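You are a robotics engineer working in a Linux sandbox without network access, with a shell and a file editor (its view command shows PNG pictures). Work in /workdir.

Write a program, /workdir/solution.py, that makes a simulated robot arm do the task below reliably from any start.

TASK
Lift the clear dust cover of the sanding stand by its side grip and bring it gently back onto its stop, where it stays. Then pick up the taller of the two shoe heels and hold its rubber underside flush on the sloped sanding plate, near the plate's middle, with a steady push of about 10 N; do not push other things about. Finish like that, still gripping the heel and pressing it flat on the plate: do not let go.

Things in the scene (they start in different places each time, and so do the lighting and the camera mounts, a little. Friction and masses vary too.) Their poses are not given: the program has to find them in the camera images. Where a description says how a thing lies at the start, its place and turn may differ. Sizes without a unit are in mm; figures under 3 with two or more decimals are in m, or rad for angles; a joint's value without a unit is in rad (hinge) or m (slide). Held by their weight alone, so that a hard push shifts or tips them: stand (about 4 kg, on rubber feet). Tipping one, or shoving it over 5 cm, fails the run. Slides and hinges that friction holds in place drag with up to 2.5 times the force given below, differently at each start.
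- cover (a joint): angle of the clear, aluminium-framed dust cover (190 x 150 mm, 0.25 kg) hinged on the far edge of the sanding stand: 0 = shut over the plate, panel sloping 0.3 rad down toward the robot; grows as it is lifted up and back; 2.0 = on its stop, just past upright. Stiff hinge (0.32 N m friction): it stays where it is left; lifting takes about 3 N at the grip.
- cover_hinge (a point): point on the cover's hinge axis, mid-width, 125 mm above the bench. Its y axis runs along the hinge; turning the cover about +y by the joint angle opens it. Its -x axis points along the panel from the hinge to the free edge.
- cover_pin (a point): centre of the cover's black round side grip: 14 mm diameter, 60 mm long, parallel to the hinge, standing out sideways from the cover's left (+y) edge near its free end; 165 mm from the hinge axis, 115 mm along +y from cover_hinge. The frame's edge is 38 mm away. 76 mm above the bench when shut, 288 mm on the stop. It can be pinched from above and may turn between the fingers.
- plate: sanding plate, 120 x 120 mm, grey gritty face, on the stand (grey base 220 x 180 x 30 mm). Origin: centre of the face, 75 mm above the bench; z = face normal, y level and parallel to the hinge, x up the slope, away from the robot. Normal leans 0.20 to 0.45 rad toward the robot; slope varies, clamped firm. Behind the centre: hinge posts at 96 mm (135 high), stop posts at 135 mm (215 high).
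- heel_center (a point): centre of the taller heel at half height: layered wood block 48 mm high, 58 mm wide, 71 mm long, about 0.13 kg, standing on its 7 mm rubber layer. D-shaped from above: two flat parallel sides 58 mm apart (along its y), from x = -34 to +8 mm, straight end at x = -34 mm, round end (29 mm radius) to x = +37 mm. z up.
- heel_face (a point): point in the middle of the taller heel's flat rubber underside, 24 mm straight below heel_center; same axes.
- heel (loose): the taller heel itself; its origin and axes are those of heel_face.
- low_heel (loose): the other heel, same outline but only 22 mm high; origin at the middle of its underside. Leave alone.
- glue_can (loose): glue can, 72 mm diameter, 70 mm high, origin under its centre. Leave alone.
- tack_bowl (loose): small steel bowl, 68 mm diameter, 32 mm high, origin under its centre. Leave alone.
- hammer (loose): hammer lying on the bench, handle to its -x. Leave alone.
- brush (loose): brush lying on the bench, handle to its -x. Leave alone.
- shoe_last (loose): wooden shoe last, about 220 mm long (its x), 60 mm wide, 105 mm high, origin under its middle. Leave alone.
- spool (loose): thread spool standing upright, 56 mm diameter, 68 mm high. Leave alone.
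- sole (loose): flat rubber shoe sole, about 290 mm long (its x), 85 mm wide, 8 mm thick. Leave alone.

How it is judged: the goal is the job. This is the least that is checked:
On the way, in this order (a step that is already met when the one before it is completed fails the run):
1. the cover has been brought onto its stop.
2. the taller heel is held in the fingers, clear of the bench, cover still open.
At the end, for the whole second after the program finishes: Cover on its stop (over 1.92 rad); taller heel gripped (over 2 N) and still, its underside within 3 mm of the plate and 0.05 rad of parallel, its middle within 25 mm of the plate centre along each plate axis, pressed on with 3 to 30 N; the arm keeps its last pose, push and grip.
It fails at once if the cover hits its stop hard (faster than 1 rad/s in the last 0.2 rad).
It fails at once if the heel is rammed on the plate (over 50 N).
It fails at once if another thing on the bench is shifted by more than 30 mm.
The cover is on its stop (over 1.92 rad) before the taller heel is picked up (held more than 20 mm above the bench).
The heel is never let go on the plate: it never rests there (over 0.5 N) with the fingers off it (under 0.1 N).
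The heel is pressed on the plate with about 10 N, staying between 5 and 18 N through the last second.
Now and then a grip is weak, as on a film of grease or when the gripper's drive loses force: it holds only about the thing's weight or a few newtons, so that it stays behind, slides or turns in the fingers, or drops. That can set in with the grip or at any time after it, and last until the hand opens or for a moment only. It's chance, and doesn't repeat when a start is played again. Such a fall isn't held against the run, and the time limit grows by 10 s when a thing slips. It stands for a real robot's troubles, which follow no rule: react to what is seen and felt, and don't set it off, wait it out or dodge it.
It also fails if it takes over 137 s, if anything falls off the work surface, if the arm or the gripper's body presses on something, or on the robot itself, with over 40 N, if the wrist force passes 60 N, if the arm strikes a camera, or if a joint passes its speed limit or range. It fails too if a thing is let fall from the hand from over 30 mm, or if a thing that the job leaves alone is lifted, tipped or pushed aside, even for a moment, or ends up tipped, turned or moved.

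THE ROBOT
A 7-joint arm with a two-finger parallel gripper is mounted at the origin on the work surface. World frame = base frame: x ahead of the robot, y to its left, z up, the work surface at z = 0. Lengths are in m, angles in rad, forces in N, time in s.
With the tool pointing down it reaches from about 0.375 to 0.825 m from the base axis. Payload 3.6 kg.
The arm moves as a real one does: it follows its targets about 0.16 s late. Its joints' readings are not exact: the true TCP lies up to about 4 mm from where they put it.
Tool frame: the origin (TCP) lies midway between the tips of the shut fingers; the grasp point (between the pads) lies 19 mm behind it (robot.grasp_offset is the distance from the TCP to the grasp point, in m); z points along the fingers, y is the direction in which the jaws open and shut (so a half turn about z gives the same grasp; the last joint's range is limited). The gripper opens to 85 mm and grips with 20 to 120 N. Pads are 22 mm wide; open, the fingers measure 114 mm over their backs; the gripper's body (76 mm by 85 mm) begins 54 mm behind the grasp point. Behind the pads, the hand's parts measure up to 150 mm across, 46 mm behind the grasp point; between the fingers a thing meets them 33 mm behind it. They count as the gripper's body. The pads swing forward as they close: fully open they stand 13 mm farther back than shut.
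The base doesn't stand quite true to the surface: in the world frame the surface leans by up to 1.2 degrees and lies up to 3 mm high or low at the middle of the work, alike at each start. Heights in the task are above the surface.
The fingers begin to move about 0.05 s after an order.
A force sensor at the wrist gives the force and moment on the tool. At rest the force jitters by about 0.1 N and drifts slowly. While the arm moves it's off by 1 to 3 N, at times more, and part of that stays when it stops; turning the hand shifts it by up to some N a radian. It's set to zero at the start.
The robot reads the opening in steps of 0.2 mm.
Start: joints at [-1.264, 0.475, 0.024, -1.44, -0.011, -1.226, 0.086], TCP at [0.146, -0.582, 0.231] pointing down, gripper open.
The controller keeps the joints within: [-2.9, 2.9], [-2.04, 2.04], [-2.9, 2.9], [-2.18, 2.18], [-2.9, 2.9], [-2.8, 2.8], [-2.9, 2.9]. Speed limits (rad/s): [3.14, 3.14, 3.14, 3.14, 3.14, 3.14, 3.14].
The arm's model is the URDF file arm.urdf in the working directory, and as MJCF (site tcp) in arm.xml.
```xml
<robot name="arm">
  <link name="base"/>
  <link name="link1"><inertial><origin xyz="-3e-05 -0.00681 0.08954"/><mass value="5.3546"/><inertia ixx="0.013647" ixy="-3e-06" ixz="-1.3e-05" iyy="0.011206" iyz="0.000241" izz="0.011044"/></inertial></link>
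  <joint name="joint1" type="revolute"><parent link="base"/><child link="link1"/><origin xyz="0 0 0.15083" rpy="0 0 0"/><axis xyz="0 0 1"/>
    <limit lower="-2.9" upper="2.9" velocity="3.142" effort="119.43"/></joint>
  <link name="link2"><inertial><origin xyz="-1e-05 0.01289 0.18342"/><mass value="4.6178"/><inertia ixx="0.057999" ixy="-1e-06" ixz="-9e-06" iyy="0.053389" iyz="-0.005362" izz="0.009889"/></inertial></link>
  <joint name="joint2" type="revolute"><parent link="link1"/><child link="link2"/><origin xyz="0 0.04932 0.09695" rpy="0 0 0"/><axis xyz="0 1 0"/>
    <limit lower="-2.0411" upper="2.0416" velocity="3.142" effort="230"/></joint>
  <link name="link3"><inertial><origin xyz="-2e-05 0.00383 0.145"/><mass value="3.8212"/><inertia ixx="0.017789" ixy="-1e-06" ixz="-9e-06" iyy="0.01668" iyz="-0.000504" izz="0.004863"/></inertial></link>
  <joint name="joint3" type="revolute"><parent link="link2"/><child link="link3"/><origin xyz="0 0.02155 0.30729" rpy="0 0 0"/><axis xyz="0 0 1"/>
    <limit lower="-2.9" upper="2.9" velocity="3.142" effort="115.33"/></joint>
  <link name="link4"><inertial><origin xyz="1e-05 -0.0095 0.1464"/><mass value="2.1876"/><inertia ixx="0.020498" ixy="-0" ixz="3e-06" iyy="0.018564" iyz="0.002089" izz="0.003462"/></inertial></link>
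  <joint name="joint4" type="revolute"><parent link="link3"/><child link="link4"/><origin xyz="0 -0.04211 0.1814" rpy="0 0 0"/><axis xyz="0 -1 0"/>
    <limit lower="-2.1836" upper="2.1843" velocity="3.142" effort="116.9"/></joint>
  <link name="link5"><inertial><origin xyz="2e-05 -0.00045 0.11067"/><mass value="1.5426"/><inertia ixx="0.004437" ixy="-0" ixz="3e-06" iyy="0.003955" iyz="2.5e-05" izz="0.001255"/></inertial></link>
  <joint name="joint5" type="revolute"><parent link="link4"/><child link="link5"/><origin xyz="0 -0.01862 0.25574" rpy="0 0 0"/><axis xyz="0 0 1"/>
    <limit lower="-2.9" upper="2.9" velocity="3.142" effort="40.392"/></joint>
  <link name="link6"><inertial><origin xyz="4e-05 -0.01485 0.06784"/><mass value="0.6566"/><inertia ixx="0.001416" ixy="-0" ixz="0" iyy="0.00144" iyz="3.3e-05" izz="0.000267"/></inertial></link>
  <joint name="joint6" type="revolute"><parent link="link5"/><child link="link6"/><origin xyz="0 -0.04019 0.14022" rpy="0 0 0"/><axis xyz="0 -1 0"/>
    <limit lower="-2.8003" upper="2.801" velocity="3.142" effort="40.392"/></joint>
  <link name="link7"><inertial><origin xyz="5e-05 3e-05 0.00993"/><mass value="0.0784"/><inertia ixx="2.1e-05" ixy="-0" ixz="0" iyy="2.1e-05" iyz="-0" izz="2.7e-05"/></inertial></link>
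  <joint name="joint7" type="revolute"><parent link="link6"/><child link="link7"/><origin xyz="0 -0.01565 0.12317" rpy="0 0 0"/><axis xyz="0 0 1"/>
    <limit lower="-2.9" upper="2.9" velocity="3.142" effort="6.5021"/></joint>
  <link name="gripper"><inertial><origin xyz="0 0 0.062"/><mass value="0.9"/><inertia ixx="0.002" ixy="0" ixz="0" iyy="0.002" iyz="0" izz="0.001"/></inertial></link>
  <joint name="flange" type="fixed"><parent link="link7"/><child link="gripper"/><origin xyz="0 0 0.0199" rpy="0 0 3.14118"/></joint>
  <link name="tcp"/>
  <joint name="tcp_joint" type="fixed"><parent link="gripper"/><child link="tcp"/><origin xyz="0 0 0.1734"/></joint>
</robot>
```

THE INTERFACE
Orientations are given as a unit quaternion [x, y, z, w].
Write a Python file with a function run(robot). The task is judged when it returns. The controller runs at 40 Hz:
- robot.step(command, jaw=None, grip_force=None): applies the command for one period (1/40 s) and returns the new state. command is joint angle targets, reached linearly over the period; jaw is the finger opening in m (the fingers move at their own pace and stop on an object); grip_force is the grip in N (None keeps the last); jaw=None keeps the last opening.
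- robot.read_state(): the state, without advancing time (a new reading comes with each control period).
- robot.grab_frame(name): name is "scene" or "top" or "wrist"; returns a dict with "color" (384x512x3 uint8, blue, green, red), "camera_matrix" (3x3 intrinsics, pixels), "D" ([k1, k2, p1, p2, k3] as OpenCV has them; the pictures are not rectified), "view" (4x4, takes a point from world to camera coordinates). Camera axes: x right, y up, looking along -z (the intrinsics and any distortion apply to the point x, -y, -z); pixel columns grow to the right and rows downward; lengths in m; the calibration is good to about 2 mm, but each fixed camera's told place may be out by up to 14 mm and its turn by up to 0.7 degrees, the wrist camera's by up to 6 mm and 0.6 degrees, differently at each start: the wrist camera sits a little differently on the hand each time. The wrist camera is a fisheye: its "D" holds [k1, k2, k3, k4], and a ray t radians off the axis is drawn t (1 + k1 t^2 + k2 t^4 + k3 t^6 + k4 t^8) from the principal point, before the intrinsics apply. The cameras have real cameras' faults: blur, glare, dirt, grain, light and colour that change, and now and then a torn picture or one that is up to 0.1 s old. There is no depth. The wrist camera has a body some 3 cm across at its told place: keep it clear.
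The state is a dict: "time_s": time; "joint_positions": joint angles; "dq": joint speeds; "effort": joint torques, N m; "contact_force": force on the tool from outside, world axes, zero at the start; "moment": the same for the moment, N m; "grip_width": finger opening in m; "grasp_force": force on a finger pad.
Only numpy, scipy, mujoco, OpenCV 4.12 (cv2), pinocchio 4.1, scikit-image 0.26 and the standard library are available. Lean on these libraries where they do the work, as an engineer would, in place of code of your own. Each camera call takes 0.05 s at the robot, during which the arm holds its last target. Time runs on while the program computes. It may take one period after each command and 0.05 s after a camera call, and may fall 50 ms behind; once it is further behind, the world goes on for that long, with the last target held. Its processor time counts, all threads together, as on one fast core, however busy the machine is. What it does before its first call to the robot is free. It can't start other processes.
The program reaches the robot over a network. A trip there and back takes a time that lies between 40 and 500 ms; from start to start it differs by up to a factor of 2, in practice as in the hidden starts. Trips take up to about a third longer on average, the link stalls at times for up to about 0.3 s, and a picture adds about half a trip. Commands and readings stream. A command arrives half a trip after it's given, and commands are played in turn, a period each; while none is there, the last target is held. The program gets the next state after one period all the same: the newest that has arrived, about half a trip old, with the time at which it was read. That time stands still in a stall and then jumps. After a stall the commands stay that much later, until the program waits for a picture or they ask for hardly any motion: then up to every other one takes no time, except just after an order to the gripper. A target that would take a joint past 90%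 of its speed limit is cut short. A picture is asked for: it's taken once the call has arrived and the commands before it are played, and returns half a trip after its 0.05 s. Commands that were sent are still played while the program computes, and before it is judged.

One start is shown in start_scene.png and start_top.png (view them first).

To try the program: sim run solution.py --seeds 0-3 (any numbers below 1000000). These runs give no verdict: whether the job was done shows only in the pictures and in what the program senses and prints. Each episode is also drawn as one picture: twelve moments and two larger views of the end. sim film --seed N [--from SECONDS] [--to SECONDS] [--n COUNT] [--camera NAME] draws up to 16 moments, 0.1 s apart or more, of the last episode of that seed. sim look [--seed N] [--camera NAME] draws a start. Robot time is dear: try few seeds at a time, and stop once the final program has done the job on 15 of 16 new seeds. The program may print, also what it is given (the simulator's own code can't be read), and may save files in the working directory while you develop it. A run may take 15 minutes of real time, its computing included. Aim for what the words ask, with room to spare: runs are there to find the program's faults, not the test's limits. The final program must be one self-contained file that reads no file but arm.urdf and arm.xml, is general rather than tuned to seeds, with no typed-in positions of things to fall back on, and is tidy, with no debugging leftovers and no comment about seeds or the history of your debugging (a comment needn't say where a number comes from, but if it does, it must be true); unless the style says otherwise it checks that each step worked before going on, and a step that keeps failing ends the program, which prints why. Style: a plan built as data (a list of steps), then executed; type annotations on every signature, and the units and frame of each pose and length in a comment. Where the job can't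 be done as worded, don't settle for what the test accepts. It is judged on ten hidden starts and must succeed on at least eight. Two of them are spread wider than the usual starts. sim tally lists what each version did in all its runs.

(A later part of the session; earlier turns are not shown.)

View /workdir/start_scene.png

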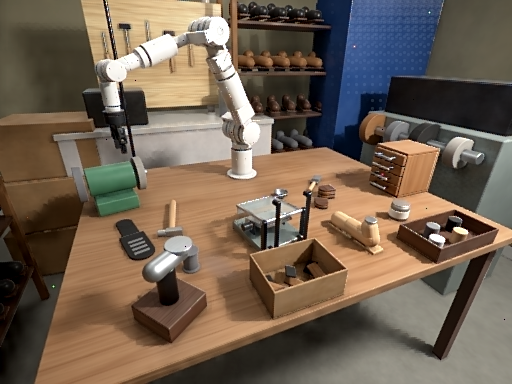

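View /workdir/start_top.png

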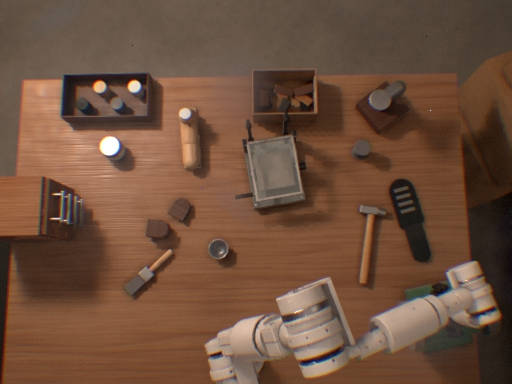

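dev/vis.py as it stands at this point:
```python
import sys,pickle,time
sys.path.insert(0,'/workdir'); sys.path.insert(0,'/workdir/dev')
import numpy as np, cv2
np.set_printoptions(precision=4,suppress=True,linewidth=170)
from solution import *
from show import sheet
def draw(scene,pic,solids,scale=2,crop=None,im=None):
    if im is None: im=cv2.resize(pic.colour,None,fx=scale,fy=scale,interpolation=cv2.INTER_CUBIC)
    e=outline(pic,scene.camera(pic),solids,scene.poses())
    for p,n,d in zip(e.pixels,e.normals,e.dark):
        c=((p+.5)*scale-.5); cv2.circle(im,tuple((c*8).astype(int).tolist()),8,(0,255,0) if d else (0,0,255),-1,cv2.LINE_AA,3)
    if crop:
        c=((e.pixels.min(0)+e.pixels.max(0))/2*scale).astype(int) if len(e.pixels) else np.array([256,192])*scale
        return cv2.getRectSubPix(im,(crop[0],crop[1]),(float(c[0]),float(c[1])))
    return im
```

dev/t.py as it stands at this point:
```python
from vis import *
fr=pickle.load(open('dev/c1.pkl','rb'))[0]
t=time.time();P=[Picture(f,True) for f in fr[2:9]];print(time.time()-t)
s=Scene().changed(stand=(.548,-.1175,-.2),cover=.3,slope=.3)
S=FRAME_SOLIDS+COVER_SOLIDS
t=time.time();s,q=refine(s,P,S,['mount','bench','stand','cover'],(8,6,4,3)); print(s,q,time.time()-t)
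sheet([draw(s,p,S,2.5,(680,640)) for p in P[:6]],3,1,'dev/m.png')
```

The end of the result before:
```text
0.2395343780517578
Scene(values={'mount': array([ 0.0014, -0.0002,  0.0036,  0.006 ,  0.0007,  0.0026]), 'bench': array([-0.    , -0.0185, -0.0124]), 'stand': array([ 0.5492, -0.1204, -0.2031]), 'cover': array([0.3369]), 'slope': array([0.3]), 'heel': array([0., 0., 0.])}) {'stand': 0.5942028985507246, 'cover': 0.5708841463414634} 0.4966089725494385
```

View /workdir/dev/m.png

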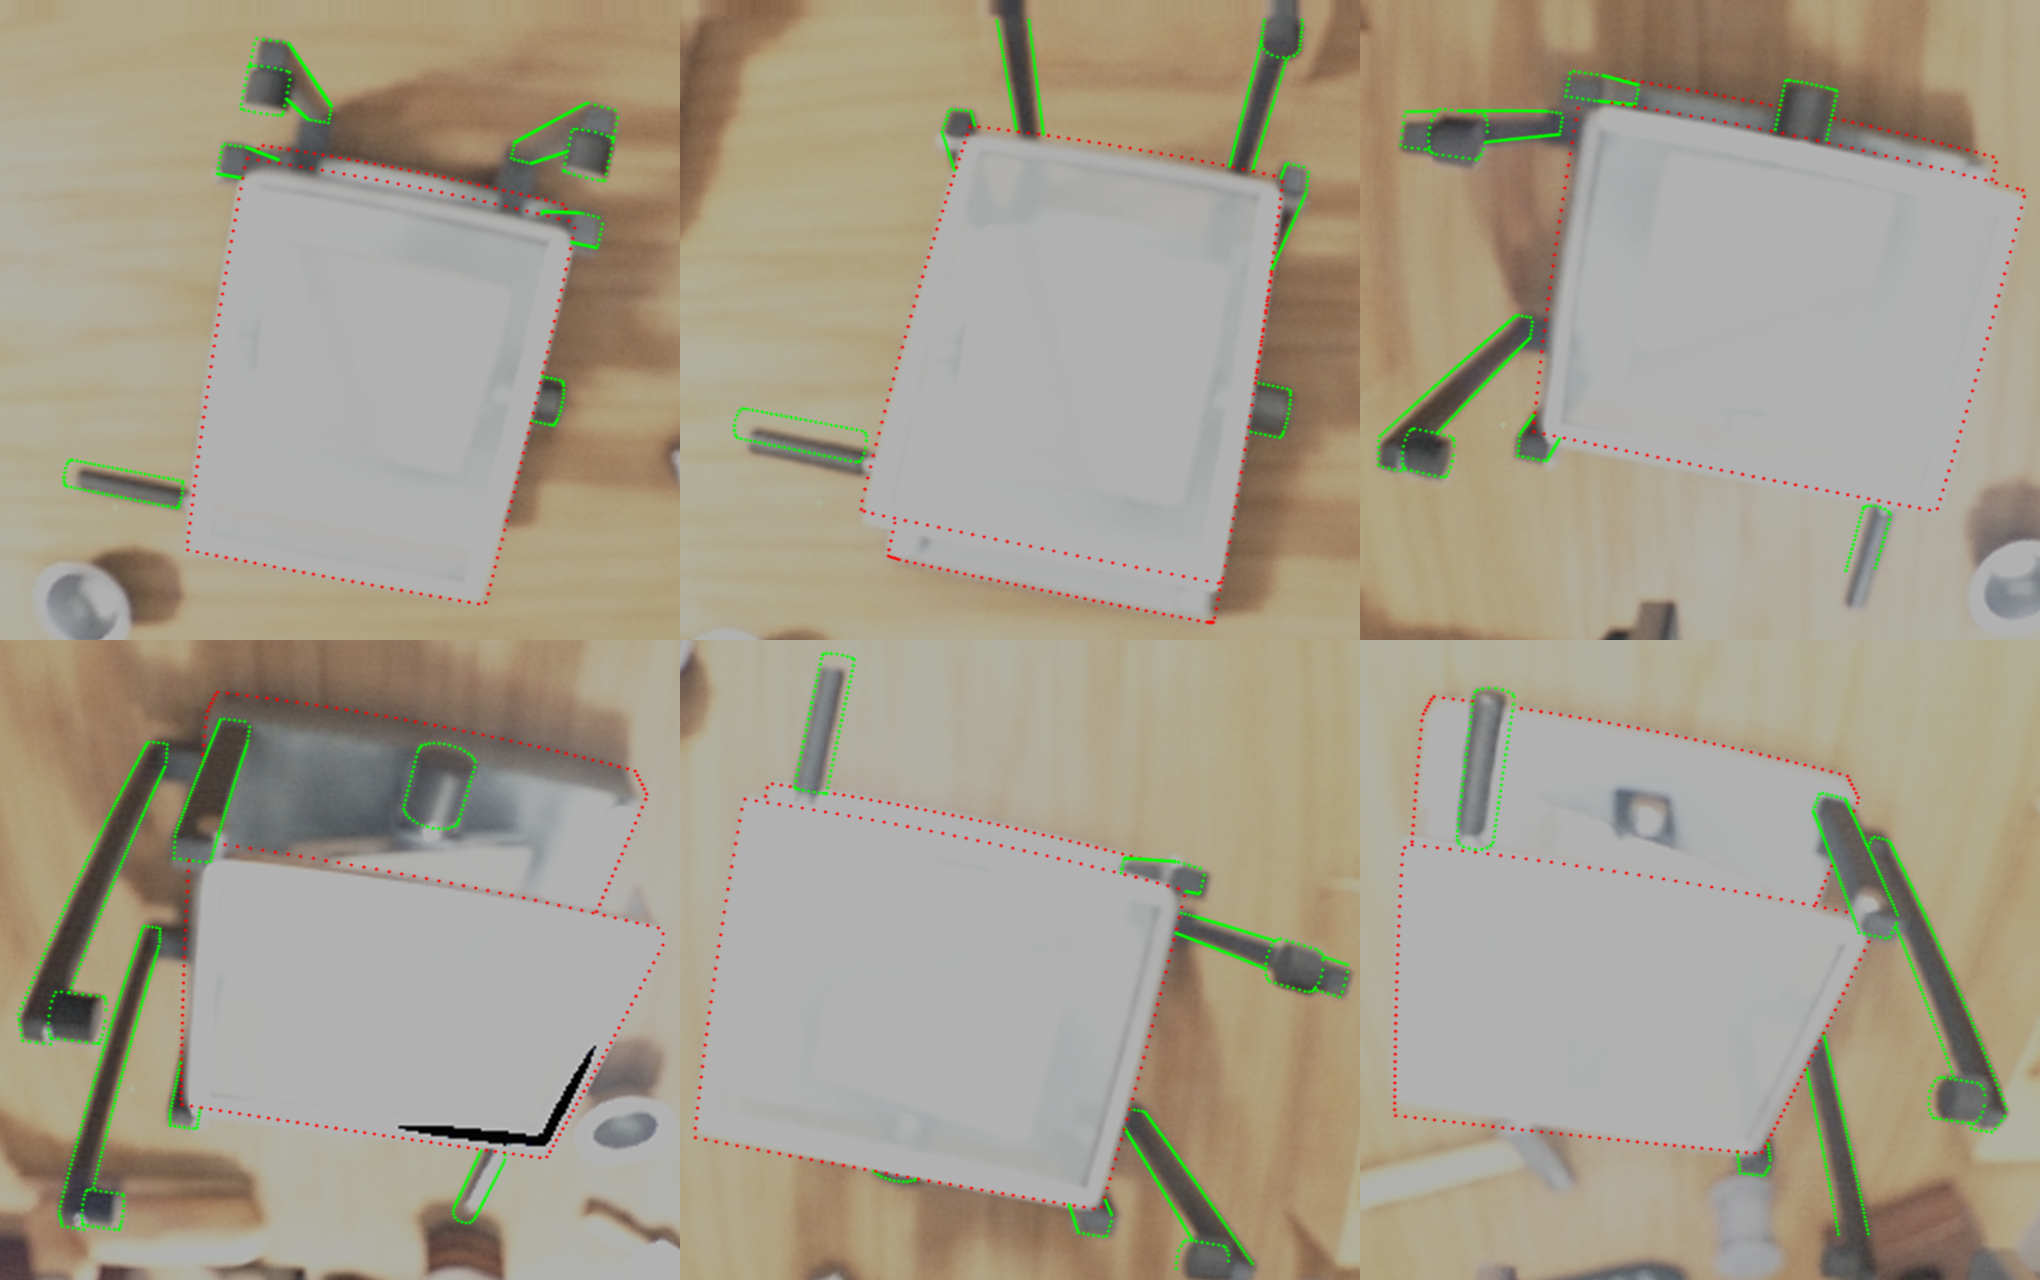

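```bash
cd /workdir && cat > src/c_find.py <<'E'
# ---------------------------------------------------------------- finding things from above

MAP_PITCH = 0.004                        # m per cell of the bench map
MAP_X, MAP_Y = np.meshgrid(np.arange(0.15, 1.0, MAP_PITCH), np.arange(-0.8, 0.8, MAP_PITCH), indexing="ij")
WITHIN_REACH = (np.abs(np.hypot(MAP_X, MAP_Y) - MID_REACH) < 0.24) & (MAP_X > 0.25)


def bench_map(scene: Scene, picture: Picture, height: float) -> tuple[Array, Array]:
    """The picture laid on the plane at `height` (m), on the MAP grid: log brightness, and warmth (log red/blue)."""
    coarse = np.s_[::8, ::8]
    points = np.stack([MAP_X[coarse], MAP_Y[coarse], np.full(MAP_X[coarse].shape, height)], axis=-1)
    pixels = picture.project(scene.camera(picture), points.reshape(-1, 3))
    cells = np.stack(np.indices(points.shape[:2])[::-1], axis=-1).reshape(-1, 2) * 8.0
    to_picture = cv2.findHomography(cells, pixels)[0]
    colour = cv2.warpPerspective(cv2.GaussianBlur(picture.colour, (0, 0), 1.0), to_picture, MAP_X.shape[::-1],
                                 flags=cv2.INTER_LINEAR | cv2.WARP_INVERSE_MAP, borderMode=cv2.BORDER_REPLICATE)
    blue, green, red = np.log(colour.astype(np.float32) + 10).transpose(2, 0, 1)
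    return (green + red) / 2, red - blue


def spot_contrast(image: Array, inner: float, outer: float) -> Array:
    """How much lower each disc of radius `inner` (m) is than most of the ring of radius `outer` (m) round it."""
    disc = cv2.getStructuringElement(cv2.MORPH_ELLIPSE, (2 * round(inner / MAP_PITCH) + 1,) * 2).astype(np.float32)
    inside = cv2.filter2D(image, -1, disc / disc.sum())
    smooth = cv2.blur(image, (3, 3))
    ring = [np.roll(smooth, np.round(outer / MAP_PITCH * np.array([np.cos(angle), np.sin(angle)])).astype(int), (0, 1))
            for angle in np.linspace(0, 2 * np.pi, 12, endpoint=False)]
    return np.sort(ring, axis=0)[2:6].mean(axis=0) - inside


def best_spots(score: Array, apart: float, count: int) -> list[Array]:
    """World x, y (m) of the highest peaks within the arm's reach, at least `apart` (m) from each other."""
    peaks = peak_local_max(score * WITHIN_REACH, min_distance=round(apart / MAP_PITCH), threshold_abs=0,
                           num_peaks=count, p_norm=2)
    return [np.array([MAP_X[row, column], MAP_Y[row, column]]) for row, column in peaks]


def spot_stand(scene: Scene, top: Picture) -> tuple[Scene, float]:
    """Rough pose of the stand, a grey patch of its size with its outline, and the outline's score."""
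    _, warmth = bench_map(scene, top, 0.09)
    guesses = [scene.changed(stand=(*spot, yaw), cover=SHUT_SLOPE)
               for spot in best_spots(spot_contrast(warmth, 0.075, 0.15), 0.1, 2)
               for yaw in np.arange(-0.8, 0.81, 0.08)]
    if not guesses:
        raise StepFailed("nothing like the stand in the top picture")
    return search(guesses, [top], FRAME_SOLIDS + COVER_SOLIDS, "stand", shift_grid(0.032, 0.004))


def spot_heels(scene: Scene, top: Picture) -> list[Array]:
    """World x, y (m) of the dark brown spots of a heel's size, likeliest first."""
    brightness, warmth = bench_map(scene, top, 0.035)
    bench = np.median(warmth[WITHIN_REACH])
    brown = np.clip((cv2.blur(warmth, (9, 9)) / bench - 0.25) / 0.3, 0, 1)
    darkness = spot_contrast(brightness, 0.022, 0.052)
    even = cv2.erode(spot_contrast(brightness, 0.004, 0.062), np.ones((5, 5), np.uint8))
    return best_spots(np.minimum(darkness, 2 * even) * brown, 0.04, 4)


E
cat src/a_head.py src/b_vision.py src/c_find.py > solution.py
cat > dev/t_top.py <<'E'
from vis import *
f=dict(pickle.load(open('dev/c1.pkl','rb'))[0][0]); ims=[]
for i in range(42):
    f['color']=cv2.imread(f'dev/tops/{i}.png'); p=Picture(f,False)
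    t=time.time(); s,q=spot_stand(Scene(),p); t1=time.time(); H=spot_heels(s,p); print(i,s.values['stand'],round(q,2),np.array(H[:2]).ravel(),round(t1-t,2),round(time.time()-t1,2))
    im=draw(s,p,FRAME_SOLIDS+COVER_SOLIDS,1)
    for k,h in enumerate(H):
        c=p.project(p.told,np.array([[*h,.035]]))[0].astype(int); cv2.putText(im,str(k),(c[0]-4,c[1]+4),0,.45,(0,255,0) if k<2 else (255,255,0),1)
    ims.append(im[90:300,50:390])
sheet(ims,6,1,'dev/m.png')
E
python3 dev/t_top.py
```

View /workdir/dev/m.png

```text
0 [ 0.554 -0.12  -0.16 ] 0.6 [0.718 0.32  0.698 0.18 ] 0.57 0.04
1 [ 0.586 -0.044  0.24 ] 0.63 [0.606 0.404 0.758 0.172] 0.55 0.03
2 [ 0.446 -0.296 -0.16 ] 0.54 [ 0.326 -0.668  0.69   0.336] 0.55 0.03
3 [ 0.55  -0.308 -0.   ] 0.59 [ 0.35  -0.672  0.754  0.3  ] 0.54 0.03
4 [ 0.542 -0.124 -0.16 ] 0.65 [ 0.374 -0.608  0.462  0.22 ] 0.55 0.03
5 [ 0.554 -0.024 -0.08 ] 0.67 [ 0.482  0.144  0.518 -0.12 ] 0.54 0.03
6 [ 0.538 -0.196 -0.08 ] 0.54 [ 0.39  -0.616  0.834 -0.084] 0.55 0.03
7 [ 0.482 -0.06  -0.16 ] 0.64 [ 0.358 -0.6    0.41   0.296] 0.54 0.03
8 [ 0.55  -0.084  0.08 ] 0.63 [ 0.306 -0.592  0.714  0.324] 0.55 0.03
9 [ 0.574 -0.156  0.08 ] 0.52 [ 0.366 -0.656  0.494  0.244] 0.54 0.03
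10 [ 0.566 -0.164 -0.16 ] 0.65 [ 0.346 -0.616  0.698  0.348] 0.48 0.02
11 [ 0.49 -0.28 -0.16] 0.66 [0.626 0.328 0.446 0.264] 0.39 0.02
12 [ 0.554 -0.092 -0.16 ] 0.67 [ 0.314 -0.612  0.67   0.236] 0.41 0.02
13 [ 0.546 -0.184 -0.08 ] 0.52 [0.642 0.128 0.786 0.104] 0.4 0.02
14 [ 0.574 -0.284  0.08 ] 0.58 [ 0.69   0.18   0.562 -0.572] 0.4 0.02
15 [ 0.59  -0.188 -0.16 ] 0.62 [ 0.386 -0.628  0.414  0.388] 0.42 0.02
16 [ 0.498 -0.144 -0.08 ] 0.54 [ 0.362 -0.696  0.606  0.304] 0.43 0.03
17 [ 0.586 -0.172 -0.08 ] 0.55 [ 0.346 -0.656  0.45   0.264] 0.42 0.02
18 [ 0.53  -0.212 -0.24 ] 0.62 [ 0.67   0.32   0.606 -0.544] 0.38 0.02
19 [ 0.546 -0.104 -0.16 ] 0.67 [ 0.598 -0.536  0.83  -0.08 ] 0.39 0.02
20 [ 0.51  -0.268 -0.   ] 0.62 [ 0.738  0.328  0.39  -0.584] 0.39 0.03
21 [ 0.502 -0.104 -0.16 ] 0.65 [ 0.33  -0.648  0.826 -0.076] 0.39 0.02
22 [ 0.578 -0.196  0.08 ] 0.62 [ 0.422 -0.64   0.33  -0.636] 0.4 0.02
23 [ 0.55  -0.248 -0.16 ] 0.63 [ 0.378 -0.584  0.622  0.348] 0.42 0.02
24 [ 0.498 -0.24  -0.   ] 0.65 [ 0.322 -0.62   0.83  -0.12 ] 0.39 0.02
25 [ 0.578 -0.316 -0.   ] 0.55 [ 0.25  -0.664  0.682  0.164] 0.55 0.03
26 [ 0.614 -0.168  0.08 ] 0.59 [0.67  0.356 0.686 0.116] 0.62 0.03
27 [ 0.506 -0.292 -0.08 ] 0.63 [ 0.398 -0.704  0.598  0.208] 0.58 0.03
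28 [ 0.462 -0.096 -0.16 ] 0.55 [ 0.822 -0.112  0.63   0.224] 0.59 0.03
29 [ 0.522 -0.252 -0.08 ] 0.55 [ 0.338 -0.676  0.674  0.356] 0.61 0.03
30 [ 0.606 -0.08   0.08 ] 0.6 [ 0.55   0.272  0.318 -0.648] 0.62 0.03
31 [ 0.546 -0.172 -0.08 ] 0.56 [0.65  0.368 0.442 0.312] 0.53 0.02
32 [ 0.558 -0.048 -0.08 ] 0.57 [0.538 0.264 0.714 0.16 ] 0.43 0.02
33 [ 0.622 -0.18  -0.16 ] 0.55 [ 0.326 -0.604  0.722  0.36 ] 0.4 0.02
34 [ 0.594 -0.116 -0.   ] 0.55 [ 0.33  -0.604  0.834 -0.1  ] 0.41 0.02
35 [ 0.554 -0.26   0.16 ] 0.63 [ 0.614  0.308  0.35  -0.6  ] 0.45 0.02
36 [ 0.598 -0.204 -0.08 ] 0.59 [ 0.646  0.304  0.594 -0.5  ] 0.41 0.02
37 [ 0.526 -0.236  0.08 ] 0.65 [ 0.342 -0.612  0.438  0.068] 0.54 0.03
38 [ 0.522 -0.316 -0.   ] 0.65 [ 0.326 -0.692  0.622  0.336] 0.56 0.03
39 [ 0.562 -0.076 -0.08 ] 0.61 [ 0.834 -0.088  0.626  0.236] 0.57 0.03
40 [ 0.574 -0.136 -0.16 ] 0.66 [ 0.378 -0.652  0.666  0.284] 0.56 0.03
41 [ 0.542 -0.036  0.16 ] 0.62 [0.534 0.248 0.43  0.624] 0.56 0.03
```

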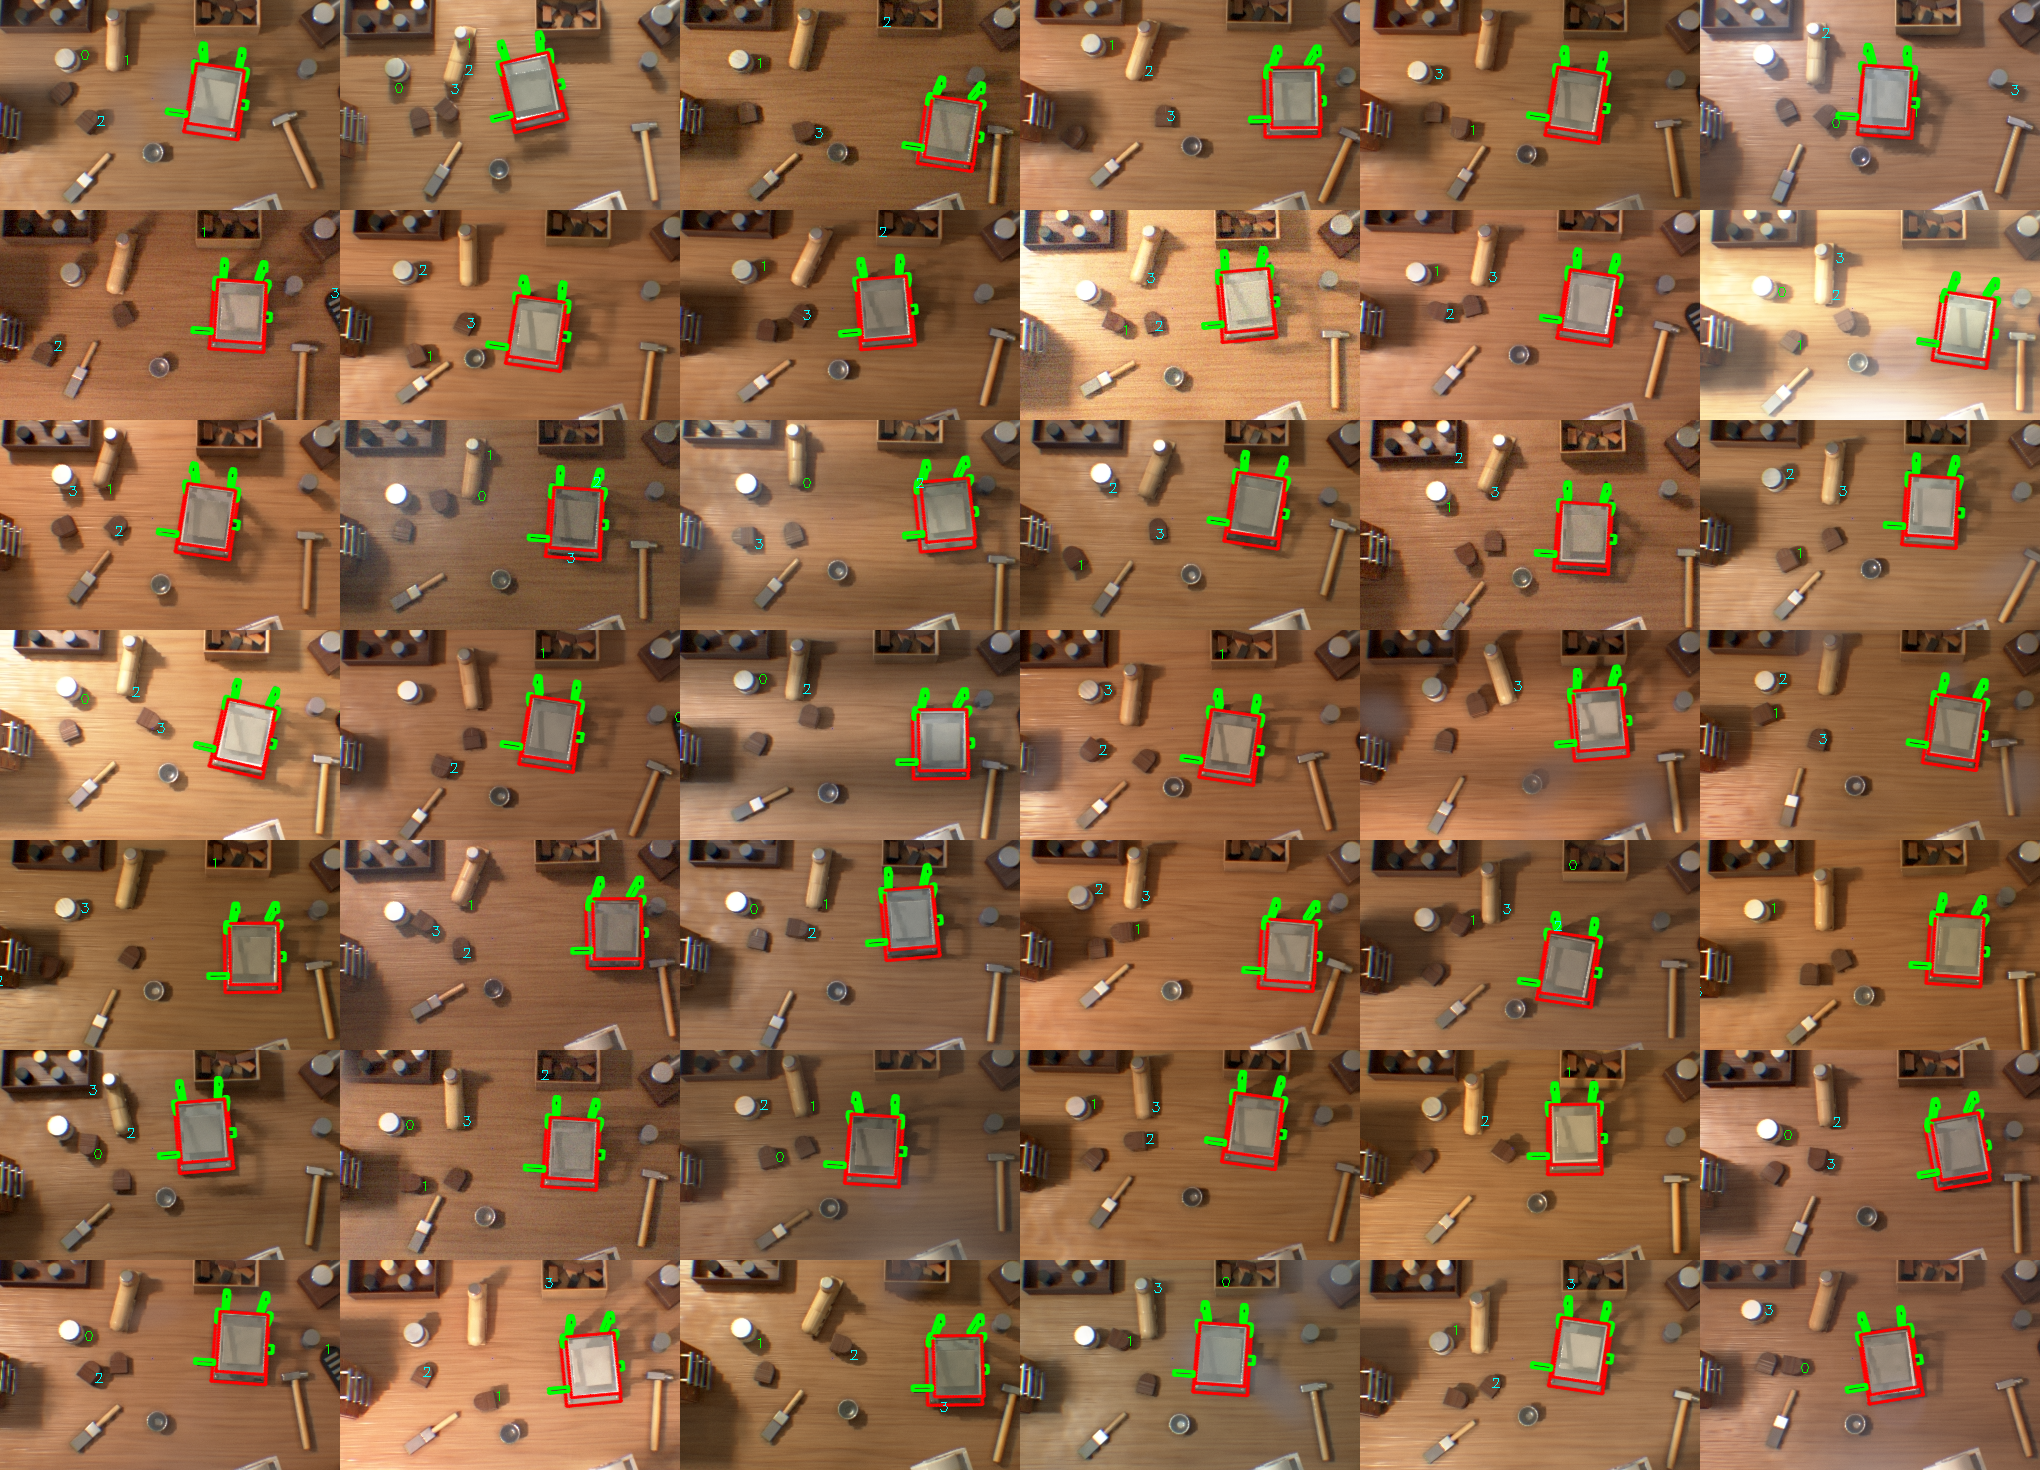

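```bash
cd /workdir && cat > dev/t.py <<'E'
from vis import *
f=dict(pickle.load(open('dev/c1.pkl','rb'))[0][0]); ims=[]
for i in (0,3,5,11,13,24):
    f['color']=cv2.imread(f'dev/tops/{i}.png'); p=Picture(f,False)
    b,w=bench_map(Scene(),p,.035); m=np.median(w[WITHIN_REACH]); print(m)
    d=spot_contrast(b,.022,.052); dw=spot_contrast(w,.022,.052)
    row=[(b-3.5)/2,w/m/1.5,d*2,dw*3]
    ims.append(np.vstack([(np.clip(r[30:190,190:350][::-1,::-1],0,1)*255).astype(np.uint8) for r in row]))
sheet(ims,6,2,'dev/m.png')
E
python3 dev/t.py
```

View /workdir/dev/m.png

```text
0.650064
0.6799021
0.42918158
0.42102957
0.53795433
0.82098055
```

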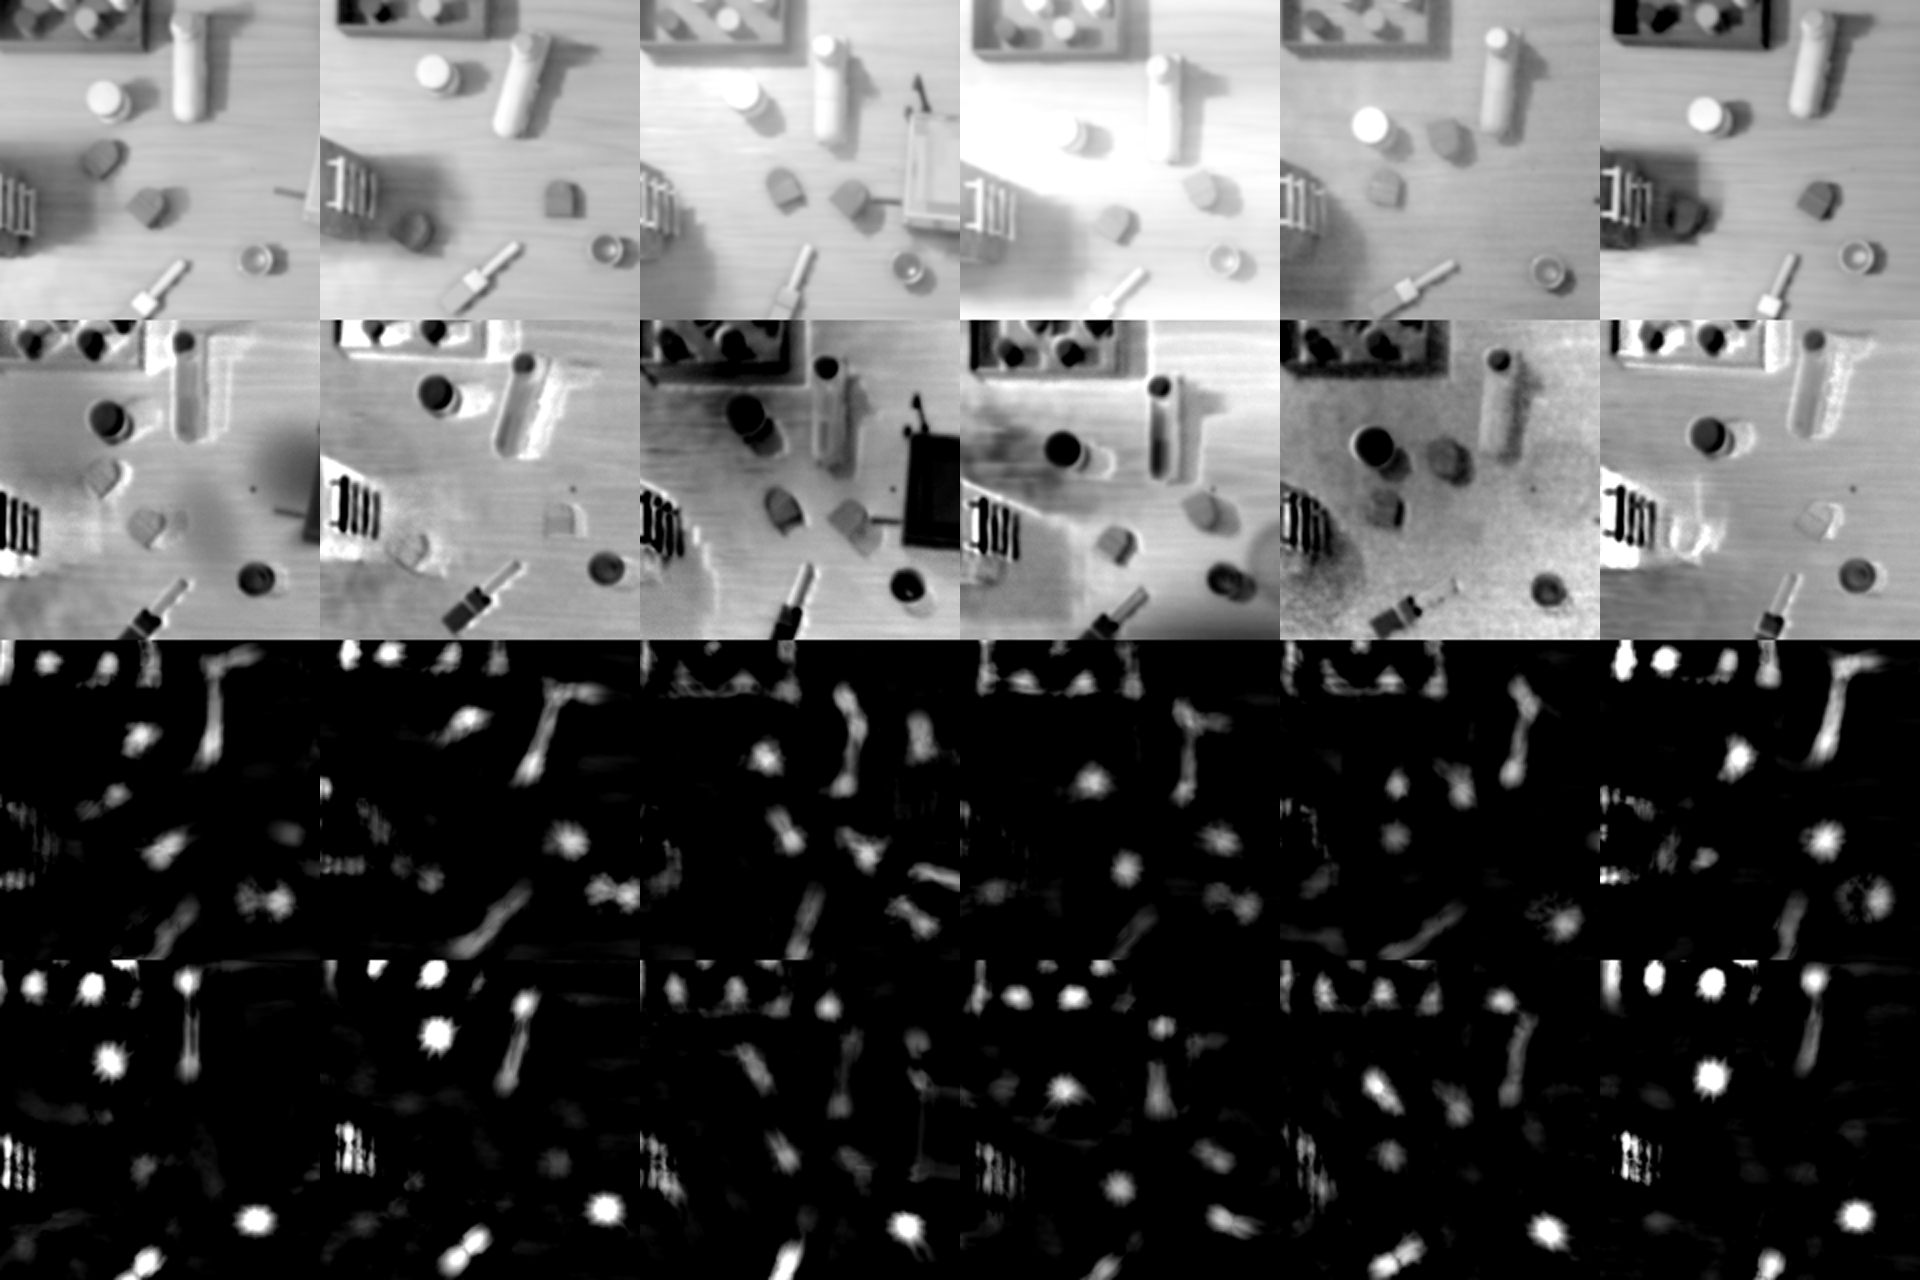

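```bash
cd /workdir && cat > dev/t.py <<'E'
from vis import *
ims=[]
def hue(im):
    c=cv2.GaussianBlur(im.astype(np.float32),(0,0),1.5); b,g,r=np.log(c+10).transpose(2,0,1)
    h=g-(r+b)/2; return h-np.median(h)
for i in (0,3,5,11,13,24,6,9,22,25,37,14):
    im=cv2.imread(f'dev/tops/{i}.png')[100:310,30:280]
    ims.append(np.vstack([im,cv2.cvtColor((np.clip(hue(im)*5+.5,0,1)*255).astype(np.uint8),cv2.COLOR_GRAY2BGR)]))
sheet(ims,6,1.3,'dev/m.png')
fr=pickle.load(open('dev/c1.pkl','rb'))[0]
sheet([(np.clip(hue(f['color'])*5+.5,0,1)*255).astype(np.uint8) for f in fr[9:13]],4,1,'dev/m2.png')
E
python3 dev/t.py
```

View /workdir/dev/m.png

View /workdir/dev/m2.png

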